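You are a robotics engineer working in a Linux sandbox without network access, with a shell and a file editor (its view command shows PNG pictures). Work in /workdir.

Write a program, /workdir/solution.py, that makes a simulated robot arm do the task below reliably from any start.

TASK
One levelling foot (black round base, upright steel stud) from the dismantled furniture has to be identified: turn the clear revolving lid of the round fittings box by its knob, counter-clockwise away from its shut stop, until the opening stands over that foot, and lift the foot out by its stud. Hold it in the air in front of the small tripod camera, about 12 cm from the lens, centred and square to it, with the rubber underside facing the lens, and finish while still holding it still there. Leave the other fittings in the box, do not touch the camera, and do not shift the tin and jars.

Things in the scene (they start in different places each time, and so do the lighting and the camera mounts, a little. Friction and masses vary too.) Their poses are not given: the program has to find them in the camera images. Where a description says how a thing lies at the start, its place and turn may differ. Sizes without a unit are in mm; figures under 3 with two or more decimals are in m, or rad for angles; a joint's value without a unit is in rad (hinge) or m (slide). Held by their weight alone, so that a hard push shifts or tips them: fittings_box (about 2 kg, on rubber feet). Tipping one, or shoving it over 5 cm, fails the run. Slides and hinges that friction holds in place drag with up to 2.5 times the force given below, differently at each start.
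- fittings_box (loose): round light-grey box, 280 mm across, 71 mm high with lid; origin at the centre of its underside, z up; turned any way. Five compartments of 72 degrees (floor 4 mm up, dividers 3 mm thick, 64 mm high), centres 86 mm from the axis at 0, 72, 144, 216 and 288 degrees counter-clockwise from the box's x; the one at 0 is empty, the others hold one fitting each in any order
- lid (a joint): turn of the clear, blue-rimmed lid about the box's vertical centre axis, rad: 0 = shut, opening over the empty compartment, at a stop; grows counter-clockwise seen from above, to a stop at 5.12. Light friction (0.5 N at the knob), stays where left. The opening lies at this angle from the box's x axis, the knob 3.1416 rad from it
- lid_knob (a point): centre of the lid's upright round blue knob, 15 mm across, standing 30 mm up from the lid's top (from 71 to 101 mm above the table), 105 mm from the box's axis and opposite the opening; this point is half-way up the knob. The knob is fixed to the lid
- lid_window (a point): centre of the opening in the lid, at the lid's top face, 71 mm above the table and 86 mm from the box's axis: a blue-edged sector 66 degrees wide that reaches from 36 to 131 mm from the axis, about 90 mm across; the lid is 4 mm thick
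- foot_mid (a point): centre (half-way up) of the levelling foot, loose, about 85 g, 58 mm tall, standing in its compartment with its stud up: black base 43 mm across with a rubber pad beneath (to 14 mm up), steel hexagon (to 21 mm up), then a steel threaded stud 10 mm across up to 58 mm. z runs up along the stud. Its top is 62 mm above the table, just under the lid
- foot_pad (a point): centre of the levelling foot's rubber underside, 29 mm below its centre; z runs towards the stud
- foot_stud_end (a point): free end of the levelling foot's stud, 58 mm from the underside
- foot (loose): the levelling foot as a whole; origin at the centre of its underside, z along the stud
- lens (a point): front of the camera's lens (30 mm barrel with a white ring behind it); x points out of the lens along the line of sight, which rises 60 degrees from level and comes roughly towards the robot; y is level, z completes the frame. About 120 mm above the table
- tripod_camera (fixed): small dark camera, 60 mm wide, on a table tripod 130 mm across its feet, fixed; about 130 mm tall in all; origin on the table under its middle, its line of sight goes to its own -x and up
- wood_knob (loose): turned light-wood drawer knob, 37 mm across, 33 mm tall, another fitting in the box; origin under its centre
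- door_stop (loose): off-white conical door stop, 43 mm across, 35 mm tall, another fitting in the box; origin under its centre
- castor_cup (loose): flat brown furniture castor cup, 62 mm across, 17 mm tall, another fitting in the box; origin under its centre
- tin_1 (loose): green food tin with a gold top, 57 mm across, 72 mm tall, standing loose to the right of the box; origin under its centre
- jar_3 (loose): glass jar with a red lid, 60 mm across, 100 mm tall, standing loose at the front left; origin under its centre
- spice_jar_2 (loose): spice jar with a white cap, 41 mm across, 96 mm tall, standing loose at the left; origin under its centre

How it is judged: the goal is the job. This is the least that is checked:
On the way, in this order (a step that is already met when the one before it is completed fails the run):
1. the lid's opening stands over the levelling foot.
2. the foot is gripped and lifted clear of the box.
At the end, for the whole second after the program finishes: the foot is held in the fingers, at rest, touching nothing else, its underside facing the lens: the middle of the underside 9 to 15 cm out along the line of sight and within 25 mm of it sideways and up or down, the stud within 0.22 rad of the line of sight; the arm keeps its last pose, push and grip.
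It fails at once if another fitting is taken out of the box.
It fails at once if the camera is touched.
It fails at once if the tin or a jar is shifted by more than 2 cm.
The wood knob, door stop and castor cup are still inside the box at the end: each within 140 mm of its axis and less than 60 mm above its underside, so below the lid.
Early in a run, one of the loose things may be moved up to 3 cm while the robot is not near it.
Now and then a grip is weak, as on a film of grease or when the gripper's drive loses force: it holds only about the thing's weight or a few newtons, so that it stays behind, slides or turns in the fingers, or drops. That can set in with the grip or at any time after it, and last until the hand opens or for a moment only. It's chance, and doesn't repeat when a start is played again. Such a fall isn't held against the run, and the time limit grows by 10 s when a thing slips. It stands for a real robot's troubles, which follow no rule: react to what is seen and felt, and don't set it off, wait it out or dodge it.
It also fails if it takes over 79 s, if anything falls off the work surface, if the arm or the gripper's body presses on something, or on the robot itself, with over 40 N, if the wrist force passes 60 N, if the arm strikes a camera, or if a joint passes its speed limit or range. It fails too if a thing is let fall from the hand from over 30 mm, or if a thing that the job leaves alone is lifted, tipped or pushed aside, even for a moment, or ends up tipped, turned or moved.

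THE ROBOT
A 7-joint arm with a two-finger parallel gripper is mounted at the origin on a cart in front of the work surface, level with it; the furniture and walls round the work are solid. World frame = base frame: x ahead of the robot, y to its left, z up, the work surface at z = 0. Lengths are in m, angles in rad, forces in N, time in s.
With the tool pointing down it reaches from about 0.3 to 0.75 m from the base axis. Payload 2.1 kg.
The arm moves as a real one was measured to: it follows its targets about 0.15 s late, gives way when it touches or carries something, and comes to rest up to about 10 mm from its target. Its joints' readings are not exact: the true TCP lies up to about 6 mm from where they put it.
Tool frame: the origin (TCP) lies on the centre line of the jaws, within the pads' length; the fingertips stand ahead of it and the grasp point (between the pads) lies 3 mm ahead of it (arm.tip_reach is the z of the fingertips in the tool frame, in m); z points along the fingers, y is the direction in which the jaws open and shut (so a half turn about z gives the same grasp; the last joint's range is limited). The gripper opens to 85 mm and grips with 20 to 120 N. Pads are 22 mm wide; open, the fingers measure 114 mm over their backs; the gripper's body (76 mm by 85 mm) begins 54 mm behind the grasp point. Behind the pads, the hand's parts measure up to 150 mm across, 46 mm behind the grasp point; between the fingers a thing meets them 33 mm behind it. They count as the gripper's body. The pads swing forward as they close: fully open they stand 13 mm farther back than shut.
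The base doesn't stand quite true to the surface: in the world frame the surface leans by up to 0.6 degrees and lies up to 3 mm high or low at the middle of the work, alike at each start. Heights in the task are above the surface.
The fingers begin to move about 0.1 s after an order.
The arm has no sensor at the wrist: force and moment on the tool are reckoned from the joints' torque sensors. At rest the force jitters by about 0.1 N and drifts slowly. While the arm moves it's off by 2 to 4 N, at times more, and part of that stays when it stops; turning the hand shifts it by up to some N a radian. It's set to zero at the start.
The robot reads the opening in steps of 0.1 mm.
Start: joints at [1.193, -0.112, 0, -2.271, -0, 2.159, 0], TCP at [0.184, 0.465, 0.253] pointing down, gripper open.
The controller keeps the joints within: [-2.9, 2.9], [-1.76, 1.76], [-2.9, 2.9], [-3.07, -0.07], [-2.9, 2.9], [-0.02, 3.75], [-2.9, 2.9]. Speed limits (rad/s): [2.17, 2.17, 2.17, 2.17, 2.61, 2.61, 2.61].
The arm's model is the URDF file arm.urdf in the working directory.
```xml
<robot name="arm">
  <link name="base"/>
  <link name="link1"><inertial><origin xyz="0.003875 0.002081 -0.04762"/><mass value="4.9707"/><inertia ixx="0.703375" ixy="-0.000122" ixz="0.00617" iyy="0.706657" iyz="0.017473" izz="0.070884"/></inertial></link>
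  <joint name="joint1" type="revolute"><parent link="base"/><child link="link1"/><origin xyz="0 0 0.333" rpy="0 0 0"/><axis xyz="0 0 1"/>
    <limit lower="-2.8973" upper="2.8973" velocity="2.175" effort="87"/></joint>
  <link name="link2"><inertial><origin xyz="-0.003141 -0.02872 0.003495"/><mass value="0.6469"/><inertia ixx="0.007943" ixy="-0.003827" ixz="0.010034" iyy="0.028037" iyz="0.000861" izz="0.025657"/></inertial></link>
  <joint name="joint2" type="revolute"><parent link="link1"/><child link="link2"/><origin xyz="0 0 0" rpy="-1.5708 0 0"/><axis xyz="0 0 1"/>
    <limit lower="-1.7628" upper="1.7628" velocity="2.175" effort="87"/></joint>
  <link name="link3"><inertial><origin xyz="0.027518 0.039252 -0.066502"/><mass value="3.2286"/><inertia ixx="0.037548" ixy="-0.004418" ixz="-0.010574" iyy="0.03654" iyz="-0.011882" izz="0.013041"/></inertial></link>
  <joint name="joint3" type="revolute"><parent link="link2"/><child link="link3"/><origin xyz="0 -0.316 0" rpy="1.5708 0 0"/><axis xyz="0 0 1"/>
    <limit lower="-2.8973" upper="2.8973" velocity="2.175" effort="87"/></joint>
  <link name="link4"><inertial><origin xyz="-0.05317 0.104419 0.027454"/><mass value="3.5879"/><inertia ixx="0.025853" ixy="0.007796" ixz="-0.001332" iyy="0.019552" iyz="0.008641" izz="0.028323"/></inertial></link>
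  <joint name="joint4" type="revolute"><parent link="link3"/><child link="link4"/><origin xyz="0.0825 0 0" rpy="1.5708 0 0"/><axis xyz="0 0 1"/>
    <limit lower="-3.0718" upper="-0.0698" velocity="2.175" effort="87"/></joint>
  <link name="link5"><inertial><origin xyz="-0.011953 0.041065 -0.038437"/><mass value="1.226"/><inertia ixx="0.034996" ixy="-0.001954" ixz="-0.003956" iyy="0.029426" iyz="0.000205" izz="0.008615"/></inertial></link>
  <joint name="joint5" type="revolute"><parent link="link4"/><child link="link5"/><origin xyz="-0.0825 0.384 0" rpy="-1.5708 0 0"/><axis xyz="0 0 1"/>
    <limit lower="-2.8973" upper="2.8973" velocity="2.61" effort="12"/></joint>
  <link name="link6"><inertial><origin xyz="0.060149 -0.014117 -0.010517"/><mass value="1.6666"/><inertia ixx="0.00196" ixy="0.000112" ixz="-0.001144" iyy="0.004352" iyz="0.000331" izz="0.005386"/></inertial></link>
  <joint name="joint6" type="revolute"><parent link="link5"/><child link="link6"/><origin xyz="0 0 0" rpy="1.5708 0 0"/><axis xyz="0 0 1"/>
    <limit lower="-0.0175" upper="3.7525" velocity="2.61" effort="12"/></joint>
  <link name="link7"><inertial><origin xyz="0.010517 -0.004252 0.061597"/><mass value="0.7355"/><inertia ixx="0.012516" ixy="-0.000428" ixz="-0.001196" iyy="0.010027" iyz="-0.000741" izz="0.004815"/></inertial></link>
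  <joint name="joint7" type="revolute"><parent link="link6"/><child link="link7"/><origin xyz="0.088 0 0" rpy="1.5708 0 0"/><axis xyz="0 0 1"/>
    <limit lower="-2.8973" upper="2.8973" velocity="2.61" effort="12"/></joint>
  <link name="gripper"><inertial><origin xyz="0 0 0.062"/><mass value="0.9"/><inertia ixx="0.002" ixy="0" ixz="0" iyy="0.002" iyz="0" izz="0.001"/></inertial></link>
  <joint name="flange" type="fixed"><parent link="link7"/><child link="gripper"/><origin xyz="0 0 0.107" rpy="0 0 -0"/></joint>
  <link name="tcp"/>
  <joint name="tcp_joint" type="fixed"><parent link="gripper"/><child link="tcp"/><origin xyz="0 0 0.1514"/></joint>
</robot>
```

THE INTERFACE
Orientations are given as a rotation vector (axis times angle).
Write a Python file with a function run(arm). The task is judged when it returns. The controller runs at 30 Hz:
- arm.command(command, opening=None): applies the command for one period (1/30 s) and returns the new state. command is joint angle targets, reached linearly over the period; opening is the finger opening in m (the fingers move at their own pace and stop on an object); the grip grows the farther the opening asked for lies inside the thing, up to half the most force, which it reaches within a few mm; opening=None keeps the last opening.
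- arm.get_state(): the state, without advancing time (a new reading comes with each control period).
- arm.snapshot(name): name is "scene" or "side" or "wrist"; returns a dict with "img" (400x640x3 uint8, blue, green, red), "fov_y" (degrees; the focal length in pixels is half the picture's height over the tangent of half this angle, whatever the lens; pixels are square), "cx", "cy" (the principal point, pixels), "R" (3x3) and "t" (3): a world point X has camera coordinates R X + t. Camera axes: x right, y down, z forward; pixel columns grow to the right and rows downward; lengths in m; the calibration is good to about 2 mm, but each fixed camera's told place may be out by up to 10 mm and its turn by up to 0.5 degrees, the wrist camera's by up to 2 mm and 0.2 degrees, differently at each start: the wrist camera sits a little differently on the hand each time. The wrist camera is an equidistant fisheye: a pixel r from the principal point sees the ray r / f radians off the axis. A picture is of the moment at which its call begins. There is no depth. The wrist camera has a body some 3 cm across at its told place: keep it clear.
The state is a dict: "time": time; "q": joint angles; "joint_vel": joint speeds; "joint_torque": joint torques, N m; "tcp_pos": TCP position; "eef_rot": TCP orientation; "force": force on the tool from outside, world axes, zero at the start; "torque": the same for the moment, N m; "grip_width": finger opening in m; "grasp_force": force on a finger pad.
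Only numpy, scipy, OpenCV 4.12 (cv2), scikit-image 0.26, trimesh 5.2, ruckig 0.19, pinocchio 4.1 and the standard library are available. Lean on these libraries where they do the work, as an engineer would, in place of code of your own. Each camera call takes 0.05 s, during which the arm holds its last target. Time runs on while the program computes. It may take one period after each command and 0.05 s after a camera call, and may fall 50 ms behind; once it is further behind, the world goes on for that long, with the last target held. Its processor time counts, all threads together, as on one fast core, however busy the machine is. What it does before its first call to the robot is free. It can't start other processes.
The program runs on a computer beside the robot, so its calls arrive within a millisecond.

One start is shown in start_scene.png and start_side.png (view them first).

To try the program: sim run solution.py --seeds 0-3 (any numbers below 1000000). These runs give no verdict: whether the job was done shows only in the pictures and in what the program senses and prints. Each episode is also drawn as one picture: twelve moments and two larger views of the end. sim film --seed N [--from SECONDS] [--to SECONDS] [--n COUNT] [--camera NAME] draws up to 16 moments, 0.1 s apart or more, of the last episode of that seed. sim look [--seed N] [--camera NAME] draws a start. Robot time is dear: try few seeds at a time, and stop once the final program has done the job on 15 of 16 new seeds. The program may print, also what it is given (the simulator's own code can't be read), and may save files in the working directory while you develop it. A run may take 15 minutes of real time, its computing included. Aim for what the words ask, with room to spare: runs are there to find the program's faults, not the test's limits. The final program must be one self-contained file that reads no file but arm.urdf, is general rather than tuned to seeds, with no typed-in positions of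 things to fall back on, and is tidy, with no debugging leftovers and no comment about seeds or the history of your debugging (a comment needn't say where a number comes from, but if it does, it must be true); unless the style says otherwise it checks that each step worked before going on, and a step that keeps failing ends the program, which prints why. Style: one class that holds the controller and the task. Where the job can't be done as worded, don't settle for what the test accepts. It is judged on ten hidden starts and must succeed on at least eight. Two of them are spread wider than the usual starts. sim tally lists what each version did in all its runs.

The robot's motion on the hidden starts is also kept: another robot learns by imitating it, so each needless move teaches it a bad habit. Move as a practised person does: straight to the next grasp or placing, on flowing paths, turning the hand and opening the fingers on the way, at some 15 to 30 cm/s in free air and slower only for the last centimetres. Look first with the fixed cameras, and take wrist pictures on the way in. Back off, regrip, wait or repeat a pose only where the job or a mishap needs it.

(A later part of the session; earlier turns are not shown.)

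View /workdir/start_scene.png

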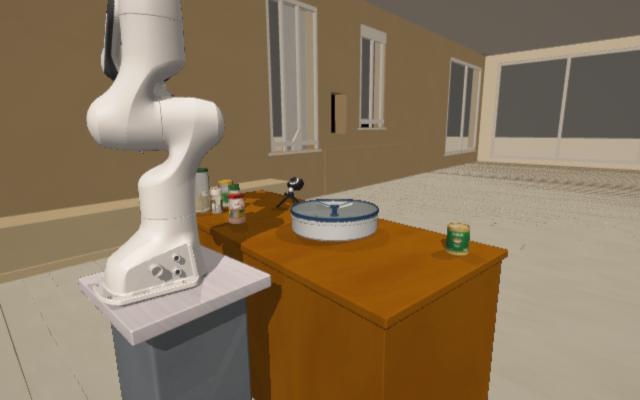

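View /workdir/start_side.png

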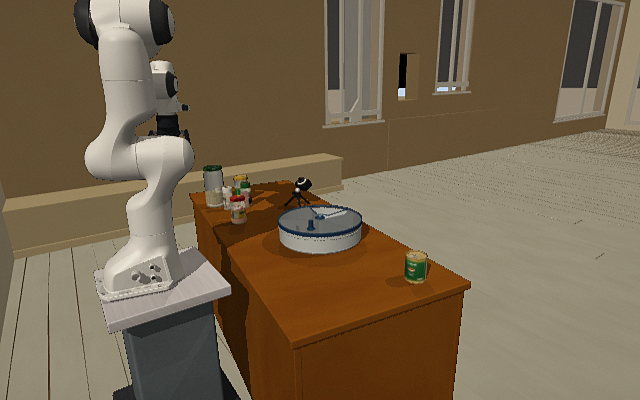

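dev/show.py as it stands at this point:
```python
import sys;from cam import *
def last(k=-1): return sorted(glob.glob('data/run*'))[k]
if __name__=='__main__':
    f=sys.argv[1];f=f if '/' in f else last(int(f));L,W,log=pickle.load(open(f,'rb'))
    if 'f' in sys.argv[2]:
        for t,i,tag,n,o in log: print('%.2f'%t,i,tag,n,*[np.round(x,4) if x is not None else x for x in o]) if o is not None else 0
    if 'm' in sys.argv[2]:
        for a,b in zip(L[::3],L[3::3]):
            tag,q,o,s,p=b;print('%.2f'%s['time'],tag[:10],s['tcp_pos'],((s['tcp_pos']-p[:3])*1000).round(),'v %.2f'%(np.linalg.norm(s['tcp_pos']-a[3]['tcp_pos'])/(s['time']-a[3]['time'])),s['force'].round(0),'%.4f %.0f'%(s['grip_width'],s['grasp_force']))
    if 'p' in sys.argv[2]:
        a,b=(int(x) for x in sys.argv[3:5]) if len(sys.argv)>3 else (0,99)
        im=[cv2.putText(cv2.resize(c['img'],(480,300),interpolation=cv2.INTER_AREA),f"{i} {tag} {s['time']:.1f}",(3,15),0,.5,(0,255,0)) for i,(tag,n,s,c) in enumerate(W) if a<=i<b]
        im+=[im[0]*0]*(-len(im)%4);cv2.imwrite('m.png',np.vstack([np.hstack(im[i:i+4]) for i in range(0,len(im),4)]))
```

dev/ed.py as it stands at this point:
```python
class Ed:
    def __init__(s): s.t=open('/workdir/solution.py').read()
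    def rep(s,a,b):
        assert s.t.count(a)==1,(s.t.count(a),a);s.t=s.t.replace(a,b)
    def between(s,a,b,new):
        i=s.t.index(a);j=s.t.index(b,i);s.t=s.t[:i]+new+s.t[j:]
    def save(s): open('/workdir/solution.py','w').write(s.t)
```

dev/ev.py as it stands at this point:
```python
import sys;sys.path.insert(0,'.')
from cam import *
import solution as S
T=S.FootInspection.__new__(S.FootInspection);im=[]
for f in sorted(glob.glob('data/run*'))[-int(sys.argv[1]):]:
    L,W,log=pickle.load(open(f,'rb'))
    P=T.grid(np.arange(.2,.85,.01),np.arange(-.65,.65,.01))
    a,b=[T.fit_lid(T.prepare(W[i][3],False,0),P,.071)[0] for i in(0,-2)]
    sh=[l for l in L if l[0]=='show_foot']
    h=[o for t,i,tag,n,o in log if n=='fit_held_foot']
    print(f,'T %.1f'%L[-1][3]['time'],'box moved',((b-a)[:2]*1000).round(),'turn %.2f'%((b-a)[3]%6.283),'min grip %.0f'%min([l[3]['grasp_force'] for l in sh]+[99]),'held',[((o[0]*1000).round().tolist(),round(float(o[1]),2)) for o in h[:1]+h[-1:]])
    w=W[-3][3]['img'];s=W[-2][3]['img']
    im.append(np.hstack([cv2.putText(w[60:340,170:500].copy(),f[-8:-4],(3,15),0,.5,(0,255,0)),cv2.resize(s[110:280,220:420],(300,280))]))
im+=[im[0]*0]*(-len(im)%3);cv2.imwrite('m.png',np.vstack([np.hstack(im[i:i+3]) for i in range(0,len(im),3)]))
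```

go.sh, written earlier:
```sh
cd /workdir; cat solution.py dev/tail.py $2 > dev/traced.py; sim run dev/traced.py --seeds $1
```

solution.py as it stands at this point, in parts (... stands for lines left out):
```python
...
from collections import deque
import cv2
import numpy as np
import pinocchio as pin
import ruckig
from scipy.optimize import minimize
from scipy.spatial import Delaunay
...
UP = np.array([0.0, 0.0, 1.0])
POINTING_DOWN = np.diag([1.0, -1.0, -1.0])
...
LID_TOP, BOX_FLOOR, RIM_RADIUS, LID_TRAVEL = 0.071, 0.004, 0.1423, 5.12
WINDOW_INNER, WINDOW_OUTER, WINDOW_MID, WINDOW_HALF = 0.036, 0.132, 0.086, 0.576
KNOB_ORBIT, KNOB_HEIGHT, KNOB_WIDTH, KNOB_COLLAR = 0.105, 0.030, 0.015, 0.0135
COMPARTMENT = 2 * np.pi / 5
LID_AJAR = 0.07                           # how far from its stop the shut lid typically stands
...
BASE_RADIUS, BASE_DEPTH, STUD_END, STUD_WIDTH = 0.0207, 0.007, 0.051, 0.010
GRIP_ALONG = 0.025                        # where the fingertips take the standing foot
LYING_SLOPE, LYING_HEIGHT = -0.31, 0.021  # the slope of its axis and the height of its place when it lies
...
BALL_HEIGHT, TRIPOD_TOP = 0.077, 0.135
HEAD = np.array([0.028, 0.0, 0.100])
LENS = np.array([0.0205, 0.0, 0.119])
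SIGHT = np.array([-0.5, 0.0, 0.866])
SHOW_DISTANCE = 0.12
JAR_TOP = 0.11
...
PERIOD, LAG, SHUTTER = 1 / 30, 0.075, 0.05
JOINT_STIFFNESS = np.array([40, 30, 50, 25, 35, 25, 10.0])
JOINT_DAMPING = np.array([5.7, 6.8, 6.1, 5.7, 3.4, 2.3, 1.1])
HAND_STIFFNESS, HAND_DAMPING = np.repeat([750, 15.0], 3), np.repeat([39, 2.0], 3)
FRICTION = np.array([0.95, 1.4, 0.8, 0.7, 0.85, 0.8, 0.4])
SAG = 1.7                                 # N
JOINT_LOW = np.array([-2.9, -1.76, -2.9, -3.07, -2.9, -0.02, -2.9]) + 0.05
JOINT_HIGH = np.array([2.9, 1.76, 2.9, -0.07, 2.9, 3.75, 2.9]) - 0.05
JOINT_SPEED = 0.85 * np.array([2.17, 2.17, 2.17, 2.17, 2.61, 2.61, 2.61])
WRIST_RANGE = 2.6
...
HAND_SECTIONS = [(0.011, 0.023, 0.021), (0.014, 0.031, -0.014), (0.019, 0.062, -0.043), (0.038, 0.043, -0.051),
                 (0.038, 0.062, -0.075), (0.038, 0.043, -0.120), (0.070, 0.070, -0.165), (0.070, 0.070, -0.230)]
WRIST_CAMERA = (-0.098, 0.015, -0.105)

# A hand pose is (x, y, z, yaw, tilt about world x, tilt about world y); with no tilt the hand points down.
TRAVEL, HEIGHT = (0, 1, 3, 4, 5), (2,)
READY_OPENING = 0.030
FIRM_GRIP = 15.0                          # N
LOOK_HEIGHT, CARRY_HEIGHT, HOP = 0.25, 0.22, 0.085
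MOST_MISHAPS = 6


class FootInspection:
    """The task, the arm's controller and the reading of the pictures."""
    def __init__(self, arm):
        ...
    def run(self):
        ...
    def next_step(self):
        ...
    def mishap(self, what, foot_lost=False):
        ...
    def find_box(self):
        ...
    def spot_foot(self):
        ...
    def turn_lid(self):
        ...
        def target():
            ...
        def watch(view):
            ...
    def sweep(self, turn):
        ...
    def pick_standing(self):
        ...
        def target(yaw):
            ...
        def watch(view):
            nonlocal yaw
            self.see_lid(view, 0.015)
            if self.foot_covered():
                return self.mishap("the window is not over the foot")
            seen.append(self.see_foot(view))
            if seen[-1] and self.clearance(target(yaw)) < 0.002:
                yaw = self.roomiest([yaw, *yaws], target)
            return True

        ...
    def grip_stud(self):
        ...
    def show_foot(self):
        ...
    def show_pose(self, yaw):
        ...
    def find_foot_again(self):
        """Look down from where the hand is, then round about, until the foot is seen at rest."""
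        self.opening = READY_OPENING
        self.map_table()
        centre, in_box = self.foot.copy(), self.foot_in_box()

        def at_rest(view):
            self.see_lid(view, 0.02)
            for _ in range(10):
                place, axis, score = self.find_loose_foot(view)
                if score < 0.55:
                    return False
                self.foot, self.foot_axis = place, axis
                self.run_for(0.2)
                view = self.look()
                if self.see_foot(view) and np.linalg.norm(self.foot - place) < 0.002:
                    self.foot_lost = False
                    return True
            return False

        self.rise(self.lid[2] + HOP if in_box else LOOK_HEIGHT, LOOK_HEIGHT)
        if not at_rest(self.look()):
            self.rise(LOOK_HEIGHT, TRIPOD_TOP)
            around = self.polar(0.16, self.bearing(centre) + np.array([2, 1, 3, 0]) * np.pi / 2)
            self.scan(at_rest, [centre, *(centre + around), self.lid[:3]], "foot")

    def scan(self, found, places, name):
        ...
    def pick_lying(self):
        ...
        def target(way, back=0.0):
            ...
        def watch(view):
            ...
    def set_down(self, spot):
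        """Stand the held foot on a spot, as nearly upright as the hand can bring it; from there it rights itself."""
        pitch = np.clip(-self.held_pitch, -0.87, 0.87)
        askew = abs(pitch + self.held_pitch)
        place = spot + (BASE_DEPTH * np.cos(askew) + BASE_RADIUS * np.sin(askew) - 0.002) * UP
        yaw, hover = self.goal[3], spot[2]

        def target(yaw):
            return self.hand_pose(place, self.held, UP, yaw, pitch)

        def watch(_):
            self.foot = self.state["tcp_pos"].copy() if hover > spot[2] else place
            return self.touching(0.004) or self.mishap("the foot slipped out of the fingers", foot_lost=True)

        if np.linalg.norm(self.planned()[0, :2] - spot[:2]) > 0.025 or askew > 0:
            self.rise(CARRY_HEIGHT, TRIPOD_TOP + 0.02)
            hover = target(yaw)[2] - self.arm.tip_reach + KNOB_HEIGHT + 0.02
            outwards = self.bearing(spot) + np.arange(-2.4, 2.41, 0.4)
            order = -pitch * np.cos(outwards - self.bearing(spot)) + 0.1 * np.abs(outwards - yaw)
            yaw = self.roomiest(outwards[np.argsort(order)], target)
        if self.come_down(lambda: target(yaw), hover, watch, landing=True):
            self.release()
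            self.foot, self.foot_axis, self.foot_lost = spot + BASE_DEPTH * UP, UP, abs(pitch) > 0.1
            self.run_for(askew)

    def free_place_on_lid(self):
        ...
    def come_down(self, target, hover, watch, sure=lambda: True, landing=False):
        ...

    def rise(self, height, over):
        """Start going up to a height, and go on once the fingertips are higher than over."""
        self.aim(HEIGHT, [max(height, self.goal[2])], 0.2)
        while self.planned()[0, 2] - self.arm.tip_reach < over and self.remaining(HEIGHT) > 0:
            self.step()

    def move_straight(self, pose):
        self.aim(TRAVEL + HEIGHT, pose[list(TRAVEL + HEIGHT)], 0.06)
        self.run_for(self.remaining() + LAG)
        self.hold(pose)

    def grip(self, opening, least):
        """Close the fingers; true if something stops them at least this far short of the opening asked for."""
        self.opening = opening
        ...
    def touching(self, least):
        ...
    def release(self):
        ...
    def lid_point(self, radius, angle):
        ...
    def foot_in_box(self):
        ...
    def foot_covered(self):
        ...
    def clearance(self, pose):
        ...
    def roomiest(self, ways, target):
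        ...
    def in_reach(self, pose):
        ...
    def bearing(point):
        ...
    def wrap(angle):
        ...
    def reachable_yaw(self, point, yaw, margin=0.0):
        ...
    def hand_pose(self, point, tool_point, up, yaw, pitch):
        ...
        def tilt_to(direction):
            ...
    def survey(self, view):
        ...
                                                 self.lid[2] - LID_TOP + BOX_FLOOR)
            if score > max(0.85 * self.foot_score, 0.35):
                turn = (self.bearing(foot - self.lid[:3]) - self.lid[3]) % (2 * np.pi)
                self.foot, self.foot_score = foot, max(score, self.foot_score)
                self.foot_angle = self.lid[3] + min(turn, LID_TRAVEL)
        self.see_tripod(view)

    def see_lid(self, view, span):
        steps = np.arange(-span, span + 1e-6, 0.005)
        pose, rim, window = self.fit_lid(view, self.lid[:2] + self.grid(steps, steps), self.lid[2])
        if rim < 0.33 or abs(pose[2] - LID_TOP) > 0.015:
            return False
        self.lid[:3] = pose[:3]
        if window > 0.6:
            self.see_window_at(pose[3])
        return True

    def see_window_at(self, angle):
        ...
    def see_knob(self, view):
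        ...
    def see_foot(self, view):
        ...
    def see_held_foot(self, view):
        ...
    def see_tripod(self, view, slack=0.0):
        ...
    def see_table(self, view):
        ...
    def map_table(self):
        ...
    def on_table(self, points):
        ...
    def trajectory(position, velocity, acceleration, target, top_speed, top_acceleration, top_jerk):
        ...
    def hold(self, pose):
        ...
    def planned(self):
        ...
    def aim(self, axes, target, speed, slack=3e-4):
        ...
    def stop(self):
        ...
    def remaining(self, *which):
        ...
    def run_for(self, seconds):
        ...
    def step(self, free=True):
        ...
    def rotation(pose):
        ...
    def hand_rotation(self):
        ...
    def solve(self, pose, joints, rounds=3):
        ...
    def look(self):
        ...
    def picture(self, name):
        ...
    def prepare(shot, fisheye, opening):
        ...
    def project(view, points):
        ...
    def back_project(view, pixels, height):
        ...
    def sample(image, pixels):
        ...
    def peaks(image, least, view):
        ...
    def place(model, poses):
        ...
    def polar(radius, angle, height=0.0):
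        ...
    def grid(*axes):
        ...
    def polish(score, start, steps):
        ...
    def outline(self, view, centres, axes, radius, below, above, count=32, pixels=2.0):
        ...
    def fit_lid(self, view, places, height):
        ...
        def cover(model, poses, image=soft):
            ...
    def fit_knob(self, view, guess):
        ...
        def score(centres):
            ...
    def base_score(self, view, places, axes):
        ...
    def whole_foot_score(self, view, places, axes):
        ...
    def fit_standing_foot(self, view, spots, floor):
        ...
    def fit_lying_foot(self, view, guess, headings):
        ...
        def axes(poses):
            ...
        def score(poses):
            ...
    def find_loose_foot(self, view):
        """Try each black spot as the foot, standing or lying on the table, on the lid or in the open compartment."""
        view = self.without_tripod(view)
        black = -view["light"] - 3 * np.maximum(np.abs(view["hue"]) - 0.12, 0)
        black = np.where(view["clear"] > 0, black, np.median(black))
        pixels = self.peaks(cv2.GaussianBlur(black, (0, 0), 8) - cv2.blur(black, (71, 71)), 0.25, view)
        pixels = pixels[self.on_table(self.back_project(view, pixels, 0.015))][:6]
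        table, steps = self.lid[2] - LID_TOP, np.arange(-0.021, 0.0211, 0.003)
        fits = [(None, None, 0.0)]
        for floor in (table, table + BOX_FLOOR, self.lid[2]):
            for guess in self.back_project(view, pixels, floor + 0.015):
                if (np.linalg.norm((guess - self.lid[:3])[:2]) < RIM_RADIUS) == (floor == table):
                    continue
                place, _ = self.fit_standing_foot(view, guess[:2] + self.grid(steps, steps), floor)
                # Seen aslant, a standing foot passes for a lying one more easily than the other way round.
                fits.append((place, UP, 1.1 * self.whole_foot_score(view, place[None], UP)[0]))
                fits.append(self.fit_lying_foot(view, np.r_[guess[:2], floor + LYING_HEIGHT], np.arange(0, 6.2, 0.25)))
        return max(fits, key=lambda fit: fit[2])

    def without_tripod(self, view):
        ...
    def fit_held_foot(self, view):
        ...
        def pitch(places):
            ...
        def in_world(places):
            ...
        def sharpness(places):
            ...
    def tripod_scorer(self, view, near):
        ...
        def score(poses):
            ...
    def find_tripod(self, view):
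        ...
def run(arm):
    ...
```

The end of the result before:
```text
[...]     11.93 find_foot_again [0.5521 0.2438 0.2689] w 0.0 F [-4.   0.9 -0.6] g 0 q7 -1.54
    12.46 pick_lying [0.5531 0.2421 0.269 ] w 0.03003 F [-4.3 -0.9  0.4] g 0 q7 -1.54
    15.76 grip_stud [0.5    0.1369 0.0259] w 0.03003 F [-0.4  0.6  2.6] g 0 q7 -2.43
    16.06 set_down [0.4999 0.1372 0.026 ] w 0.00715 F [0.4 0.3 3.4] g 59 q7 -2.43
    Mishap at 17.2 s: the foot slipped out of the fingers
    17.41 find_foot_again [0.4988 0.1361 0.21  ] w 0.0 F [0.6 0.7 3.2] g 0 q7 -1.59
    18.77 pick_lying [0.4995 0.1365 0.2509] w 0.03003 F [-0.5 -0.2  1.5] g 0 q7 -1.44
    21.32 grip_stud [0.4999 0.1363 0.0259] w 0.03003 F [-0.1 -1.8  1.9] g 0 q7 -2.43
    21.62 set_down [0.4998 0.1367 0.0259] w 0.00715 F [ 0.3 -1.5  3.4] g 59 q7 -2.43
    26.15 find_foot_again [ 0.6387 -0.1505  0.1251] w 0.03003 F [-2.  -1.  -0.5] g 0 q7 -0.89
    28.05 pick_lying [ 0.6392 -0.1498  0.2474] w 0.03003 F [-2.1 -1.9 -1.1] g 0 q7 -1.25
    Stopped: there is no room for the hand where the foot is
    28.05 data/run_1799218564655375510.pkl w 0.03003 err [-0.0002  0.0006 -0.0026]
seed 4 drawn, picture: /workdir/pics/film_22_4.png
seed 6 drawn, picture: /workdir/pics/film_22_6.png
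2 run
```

```bash
cd /workdir; for k in -3 -2 -1; do python dev/show.py $k f | awk '$1>12' | grep -e loose -e lying; echo; done; sim film --seed 3 --from 17.5 --to 24.9 --n 16 --camera wrist; python dev/show.py -2 m | awk '$1>15.8 && $1<17.3 || $1>20 && $1<21.6'
```

```text
13.93 20 find_foot_again find_loose_foot [0.3851 0.1513 0.0192] [-0.1254 -0.944  -0.3051] 1.0059
14.41 21 find_foot_again find_loose_foot [0.3681 0.1503 0.0192] [ 0.0977 -0.9473 -0.3051] 1.0066
15.32 23 pick_lying fit_lying_foot [0.368  0.1501 0.0192] [ 0.0933 -0.9477 -0.3051] 1.0044
15.73 24 pick_lying fit_lying_foot [0.3661 0.1511 0.0192] [ 0.1751 -0.9361 -0.3051] 1.0308
16.15 25 pick_lying fit_lying_foot [0.3628 0.1535 0.0192] [ 0.214  -0.928  -0.3051] 1.0316
24.27 32 find_foot_again find_loose_foot [ 0.5969 -0.452   0.022 ] [ 0.7002 -0.6455 -0.3051] 0.7

12.02 17 find_foot_again find_loose_foot [0.5061 0.0773 0.0139] [-0.2908 -0.9069 -0.3051] 0.8756
12.73 18 find_foot_again find_loose_foot [0.4849 0.0815 0.0139] [-0.0515 -0.9509 -0.3051] 0.8433
13.78 20 pick_lying fit_lying_foot [0.4844 0.0818 0.0139] [ 0.0058 -0.9523 -0.3051] 0.7376
14.19 21 pick_lying fit_lying_foot [0.4825 0.0815 0.0139] [-0.0201 -0.9521 -0.3051] 0.5347
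14.61 22 pick_lying fit_lying_foot [0.4832 0.0818 0.0139] [-0.0194 -0.9521 -0.3051] 0.6036
15.03 23 pick_lying fit_lying_foot [0.4814 0.085  0.0139] [-0.0455 -0.9512 -0.3051] 0.7671
22.81 28 find_foot_again find_loose_foot [ 0.6797 -0.2433  0.023 ] [ 0.8304  0.4662 -0.3051] 0.5761

12.88 18 pick_lying fit_lying_foot [0.5226 0.162  0.0223] [-0.606  -0.7347 -0.3051] 1.0162
13.29 19 pick_lying fit_lying_foot [0.5215 0.1638 0.0223] [-0.6007 -0.739  -0.3051] 0.9867
13.71 20 pick_lying fit_lying_foot [0.5226 0.1671 0.0223] [-0.5717 -0.7616 -0.3051] 1.0362
18.27 22 find_foot_again find_loose_foot [0.5217 0.1616 0.0223] [-0.5758 -0.7586 -0.3051] 1.0431
19.18 24 pick_lying fit_lying_foot [0.5219 0.1626 0.0223] [-0.5657 -0.7661 -0.3051] 1.0436
19.60 25 pick_lying fit_lying_foot [0.5232 0.1661 0.0223] [-0.5848 -0.7516 -0.3051] 0.9937
27.45 32 find_foot_again find_loose_foot [ 0.6218 -0.4516  0.0223] [ 0.9523 -0.0066 -0.3051] 0.5723

picture: /workdir/pics/part_1_3.png
15.81 pick_lying [0.4799 0.0518 0.0492] [0. 0. 6.] v 0.14 [ 1. -0.  1.] 0.0300 0
15.91 pick_lying [0.4804 0.0521 0.0396] [1. 0. 2.] v 0.10 [2. 0. 0.] 0.0300 0
16.01 pick_lying [0.4806 0.0522 0.0356] [ 1.  0. -0.] v 0.04 [ 2.  0. -0.] 0.0300 0
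16.11 pick_lying [0.4806 0.0522 0.0354] [ 1.  0. -1.] v 0.00 [2. 0. 1.] 0.0300 0
16.21 pick_lying [0.4806 0.0522 0.0354] [1. 0. 0.] v 0.00 [1. 0. 0.] 0.0300 0
16.31 pick_lying [0.4804 0.0521 0.0348] [1. 0. 4.] v 0.01 [ 1. -0.  1.] 0.0300 0
16.41 pick_lying [0.4798 0.0521 0.0311] [0. 0. 6.] v 0.04 [ 1. -0.  2.] 0.0300 0
16.51 pick_lying [0.4792 0.0521 0.0248] [-1.  0.  5.] v 0.06 [2. 1. 1.] 0.0300 0
16.61 pick_lying [0.4793 0.0522 0.0217] [-0.  0.  5.] v 0.03 [-5.  1. 10.] 0.0300 4
16.71 pick_lying [0.4792 0.0522 0.0217] [-1.  0.  6.] v 0.00 [-3.  1. 11.] 0.0300 5
16.81 pick_lying [0.4792 0.0522 0.0217] [-1.  0.  6.] v 0.00 [-3.  1. 11.] 0.0300 5
16.91 grip_stud [0.4792 0.0522 0.0217] [-1.  0.  6.] v 0.00 [-2.  1. 11.] 0.0300 5
17.01 grip_stud [0.4806 0.0519 0.0223] [1. 0. 6.] v 0.02 [4. 1. 4.] 0.0167 2
17.11 grip_stud [0.4811 0.0518 0.0224] [1. 0. 6.] v 0.01 [3. 2. 8.] 0.0075 62
17.21 set_down [0.4811 0.0518 0.0225] [1. 0. 6.] v 0.00 [3. 1. 7.] 0.0075 61
20.01 set_down [ 0.5893 -0.0489  0.133 ] [-1.  0.  3.] v 0.10 [ 3.  1. -0.] 0.0074 59
20.11 set_down [ 0.5892 -0.0489  0.1228] [-1.  0.  2.] v 0.10 [2. 2. 3.] 0.0074 59
20.21 set_down [ 0.5937 -0.0495  0.1219] [ 3. -0.  7.] v 0.05 [2. 1. 8.] 0.0075 59
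20.31 set_down [ 0.595  -0.0497  0.122 ] [ 0. -0. -0.] v 0.01 [2. 1. 8.] 0.0075 59
20.41 set_down [ 0.5985 -0.0498  0.1277] [ 4. -0.  6.] v 0.07 [ 9.  1. 13.] 0.0110 0
20.51 set_down [ 0.5957 -0.0499  0.1241] [ 1. -0.  2.] v 0.05 [3. 2. 2.] 0.0257 0
20.61 set_down [ 0.5945 -0.05    0.1222] [-0. -0.  0.] v 0.02 [3. 2. 2.] 0.0300 0
20.71 set_down [ 0.5945 -0.0502  0.1223] [-0. -1.  0.] v 0.00 [4. 2. 2.] 0.0300 0
20.81 set_down [ 0.5946 -0.0502  0.1223] [-0. -1.  0.] v 0.00 [3. 1. 2.] 0.0300 0
20.91 set_down [ 0.5946 -0.0503  0.1224] [-0. -1.  0.] v 0.00 [3. 2. 2.] 0.0300 0
21.01 set_down [ 0.5946 -0.0503  0.1224] [-0. -1.  0.] v 0.00 [3. 2. 2.] 0.0300 0
21.11 set_down [ 0.5946 -0.0504  0.1225] [-0. -1.  0.] v 0.00 [3. 2. 2.] 0.0300 0
21.21 set_down [ 0.5946 -0.0504  0.1225] [-0. -1.  0.] v 0.00 [3. 2. 2.] 0.0300 0
21.31 set_down [ 0.5946 -0.0505  0.1225] [-0. -1.  0.] v 0.00 [3. 2. 2.] 0.0300 0
21.41 set_down [ 0.5946 -0.0504  0.1225] [-0. -1.  0.] v 0.00 [3. 2. 2.] 0.0300 0
21.51 set_down [ 0.5946 -0.0504  0.1224] [-0. -1.  0.] v 0.00 [3. 2. 2.] 0.0300 0
```

View /workdir/pics/part_1_3.png

```bash
cd /workdir; python - <<'E'
import pickle,glob,cv2,numpy as np
r=[]
for f in sorted(glob.glob('data/run*'))[-3:]:
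    L,W,log=pickle.load(open(f,'rb'));r.append(np.hstack([W[i][3]['img'] for i in(-6,-5,-2)]))
cv2.imwrite('m.png',np.vstack(r))
E
```

View /workdir/m.png

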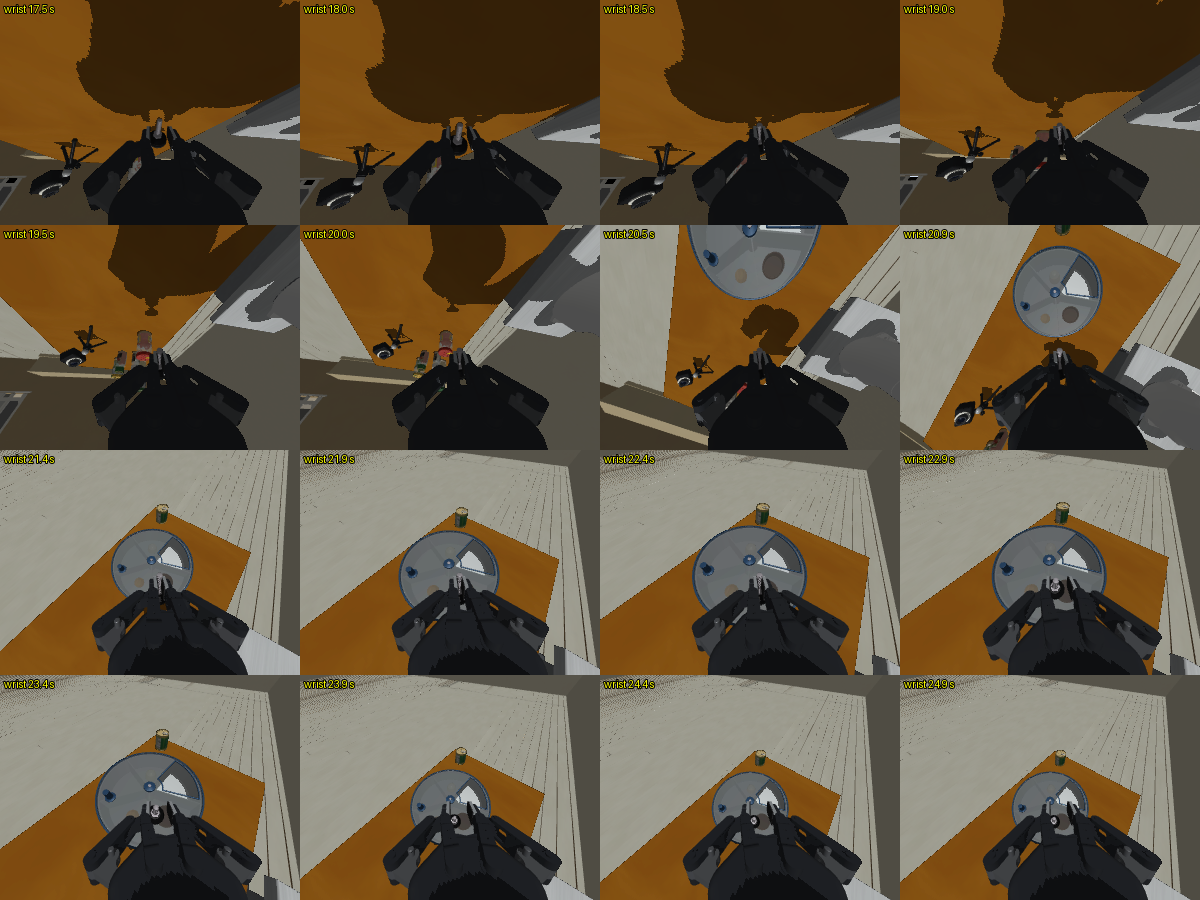

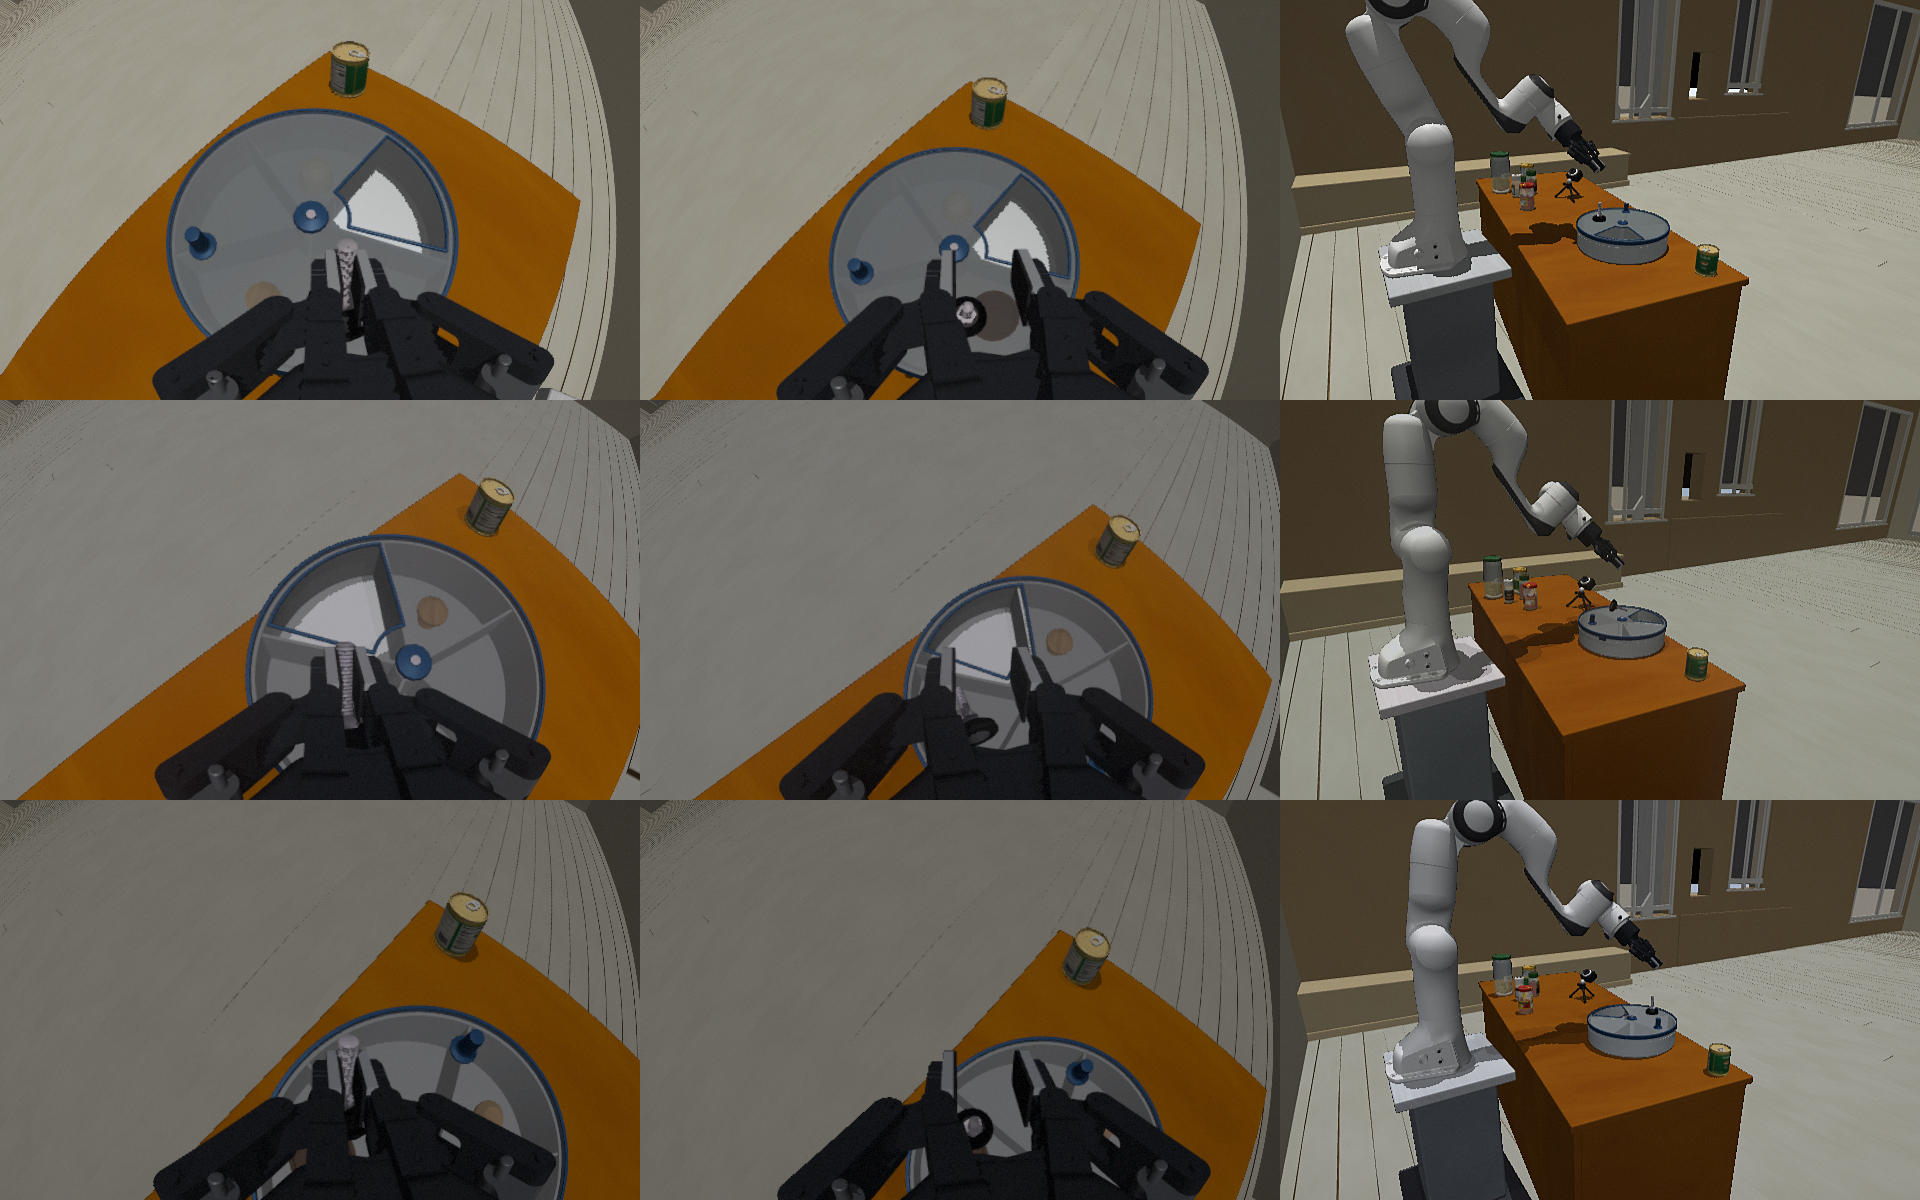

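```bash
cd /workdir; python - <<'E'
import pickle,glob
L,W,log=pickle.load(open(sorted(glob.glob('data/run*'))[-1],'rb'))
print([(round(l[3]['time'],2),round(l[3]['grasp_force'],1),round(l[3]['grip_width']*1000,1),round(l[3]['tcp_pos'][2]*1000)) for l in L if 16<l[3]['time']<16.8])
E
PYTHONPATH=dev python - <<'E'
from ed import Ed
e=Ed()
e.rep("FIRM_GRIP = 15.0","FIRM_GRIP = 20.0")
e.rep("                if score < 0.55:\n                    return False","                if score < 0.73:\n                    return False")
e.rep("self.see_lid(view, 0.02)","self.see_lid(view, 0.02, least=0.55)")
e.rep("self.see_lid(view, 0.015)","self.see_lid(view, 0.015, least=0.33 if self.foot_in_box() else 0.55)")
e.rep("def see_lid(self, view, span):","def see_lid(self, view, span, least=0.33):")
e.rep("if rim < 0.33 or","if rim < least or")
e.rep("""        if not at_rest(self.look()):
""","""        if np.linalg.norm(self.goal[4:]) > 0.6 or not at_rest(self.look()):
""")
e.rep("""        table, steps = self.lid[2] - LID_TOP, np.arange(-0.021, 0.0211, 0.003)
""","""        steps = np.arange(-0.021, 0.0211, 0.003)
""")
e.rep("for floor in (table, table + BOX_FLOOR, self.lid[2]):","for floor in (0.0, self.lid[2] - LID_TOP + BOX_FLOOR, self.lid[2]):")
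e.rep("(floor == table)","(floor == 0.0)")
e.rep("""        self.run_for(self.remaining() + LAG)
        self.hold(pose)
""","""        self.run_for(self.remaining() + LAG)
        self.hold(pose + max(0.0, self.held_up - 0.002) * np.eye(6)[2])
""")
e.rep("    def move_straight(self, pose):\n",'    def move_straight(self, pose):\n        """A short, slow move; if it ends with the fingertips on something, they stop pressing on it."""\n')
e.rep("""            self.rise(CARRY_HEIGHT, TRIPOD_TOP + 0.02)
""","""            self.rise(CARRY_HEIGHT, TRIPOD_TOP + 0.02)
""")
e.rep("""        while self.planned()[0, 2] - self.arm.tip_reach < over and self.remaining(HEIGHT) > 0:
""","""        while self.planned()[0, 2] - self.arm.tip_reach < over and self.remaining(HEIGHT) > 0:
""")
e.save()
E
sh dev/go.sh 4 dev/drop_1.7.py | tail -n +9; sh dev/go.sh 5 dev/drop_1.0.py| tail -n +9;  sh dev/go.sh 7 dev/drop_3.0.py| tail -n +9; sh dev/go.sh 8 dev/drop_2.4.py| tail -n +9; sim tally | tail -8; python dev/ev.py 4
```

View /workdir/m.png

```text
[(16.02, 55.2, 7.3, 26), (16.06, 59.0, 7.2, 26), (16.09, 59.0, 7.2, 26), (16.12, 59.0, 7.2, 26), (16.16, 59.0, 7.2, 26), (16.19, 58.8, 7.2, 26), (16.23, 58.7, 7.2, 26), (16.26, 31.4, 8.4, 27), (16.29, 12.2, 9.2, 27), (16.32, 7.4, 9.5, 28), (16.36, 7.3, 9.5, 30), (16.39, 7.1, 9.5, 32), (16.43, 6.5, 9.5, 35), (16.46, 5.8, 9.5, 39), (16.49, 4.9, 9.5, 43), (16.52, 3.4, 9.5, 48), (16.56, 0.0, 5.7, 54), (16.59, 0.0, 1.0, 60), (16.62, 0.0, 0.1, 66), (16.66, 0.0, 0.0, 73), (16.69, 0.0, 0.0, 80), (16.73, 0.0, 0.0, 88), (16.76, 0.0, 0.0, 95), (16.79, 0.0, 0.0, 102)]
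    9.53 show_foot [ 0.6453 -0.1403  0.0574] w 0.00803 F [ 4.3 -0.5  0.7] g 59 q7 -2.60
    Mishap at 11.7 s: the foot slipped out of the fingers
    11.98 find_foot_again [0.556  0.1645 0.2687] w 0.0 F [ 3.1  1.4 -0.6] g 0 q7 -2.24
    13.21 pick_lying [0.5565 0.1616 0.2691] w 0.03003 F [4.3 0.9 0.2] g 0 q7 -2.23
    17.43 grip_stud [0.4811 0.0499 0.022 ] w 0.03003 F [1.8 0.1 0.9] g 0 q7 -1.45
    17.73 set_down [0.4825 0.0499 0.0228] w 0.007370000000000001 F [2.2 0.4 0.5] g 59 q7 -1.45
    22.06 find_foot_again [ 0.5783 -0.0551  0.1258] w 0.03003 F [0.7 2.  3.1] g 0 q7 -0.75
    25.46 pick_lying [ 0.5411 -0.0171  0.2492] w 0.03003 F [ 4.4  0.  -0.2] g 0 q7 -2.37
    29.24 grip_stud [ 0.6064 -0.063   0.0952] w 0.03003 F [3.7 5.6 0.9] g 0 q7 0.25
    29.54 set_down [ 0.6064 -0.0629  0.0954] w 0.007370000000000001 F [3.2 5.3 1.1] g 59 q7 0.25
    33.91 find_foot_again [ 0.5703 -0.041   0.1237] w 0.03003 F [ 2.2  3.9 -1.7] g 0 q7 2.55
    45.23 pick_standing [ 0.7053 -0.0624  0.2504] w 0.03003 F [1.3 5.  0.6] g 0 q7 0.39
    47.09 grip_stud [ 0.569  -0.0439  0.1227] w 0.03003 F [2.4 3.6 1.2] g 0 q7 0.40
    47.39 show_foot [ 0.5692 -0.0439  0.1229] w 0.00803 F [2.3 3.1 0.3] g 58 q7 0.40
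    Done: the foot is held in front of the lens.
    49.88 data/run_1799218678745897424.pkl w 0.00803 err [-0.0011 -0.0007 -0.0019]
seed 4 drawn, picture: /workdir/pics/film_23_4.png
1 run
    11.22 show_foot [ 0.4488 -0.0512  0.0548] w 0.00803 F [ 0.1 -3.   1.3] g 58 q7 -2.60
    Mishap at 12.5 s: the grip on the foot is failing
    12.82 set_down [0.4914 0.044  0.2684] w 0.0 F [-2.8 -1.5  0.8] g 0 q7 -2.46
    Mishap at 12.9 s: the foot slipped out of the fingers
    13.03 find_foot_again [0.4917 0.0407 0.2685] w 0.0 F [-1.5 -2.6 -0. ] g 0 q7 -2.46
    13.68 pick_lying [0.4916 0.042  0.2686] w 0.03003 F [-1.3 -3.4 -0.8] g 0 q7 -2.45
    Stopped: there is no room for the hand where the foot is
    13.68 data/run_1799218704597925055.pkl w 0.03003 err [-0.0009  0.0002  0.0012]
seed 5 drawn, picture: /workdir/pics/film_24_5.png
1 run
    9.00 show_foot [ 0.6502 -0.0618  0.0588] w 0.00792 F [-0.2 -0.6  0.3] g 59 q7 -1.66
    Done: the foot is held in front of the lens.
    12.00 data/run_1799218729792818925.pkl w 0.00792 err [-0.0017 -0.0004 -0.0015]
seed 7 drawn, picture: /workdir/pics/film_25_7.png
1 run
    10.13 show_foot [ 0.6168 -0.0523  0.0582] w 0.00792 F [ 4.6  1.6 -0.4] g 59 q7 -2.61
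    Done: the foot is held in front of the lens.
    12.80 data/run_1799218769418589718.pkl w 0.011550000000000001 err [ 0.0004 -0.001  -0.0024]
seed 8 drawn, picture: /workdir/pics/film_26_8.png
1 run
version 8, dev/traced.py: 1 runs, on seeds 3; peak wrist force 8 N, highest fall 4 mm, largest shift of a thing to be left alone 0 mm
version 9, dev/traced.py: 1 runs, on seeds 3; peak wrist force 9 N, highest fall 163 mm, largest shift of a thing to be left alone 0 mm
version 10, dev/traced.py: 2 runs, on seeds 4,6; peak wrist force 22 N, highest fall 170 mm, largest shift of a thing to be left alone 0 mm
version 11, dev/traced.py: 1 runs, on seeds 4; peak wrist force 10 N, highest fall 167 mm, largest shift of a thing to be left alone 0 mm
version 12, dev/traced.py: 1 runs, on seeds 5; peak wrist force 7 N, highest fall 62 mm, largest shift of a thing to be left alone 0 mm
version 13, dev/traced.py: 1 runs, on seeds 7; peak wrist force 6 N, highest fall 0 mm, largest shift of a thing to be left alone 0 mm
version 14, dev/traced.py: 1 runs, on seeds 8; peak wrist force 3 N, highest fall 157 mm, largest shift of a thing to be left alone 0 mm
The program as it stands hasn't run.
data/run_1799218678745897424.pkl T 49.9 box moved [-1.  1.] turn 2.34 min grip 0 held [([-1.0, -1.0, 47.0], -0.04), ([-1.0, -1.0, 47.0], -0.05)]
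data/run_1799218704597925055.pkl T 13.7 box moved [ 0. -1.] turn 4.88 min grip 0 held [([0.0, -2.0, 48.0], -0.02), ([-19.0, 2.0, 46.0], -0.52)]
data/run_1799218729792818925.pkl T 12.0 box moved [-4. -4.] turn 1.22 min grip 59 held [([1.0, -0.0, 47.0], 0.0), ([1.0, -0.0, 47.0], -0.0)]
data/run_1799218769418589718.pkl T 12.8 box moved [0. 2.] turn 3.80 min grip 0 held [([-1.0, -0.0, 47.0], -0.05), ([-12.0, -0.0, 63.0], -0.24)]
```

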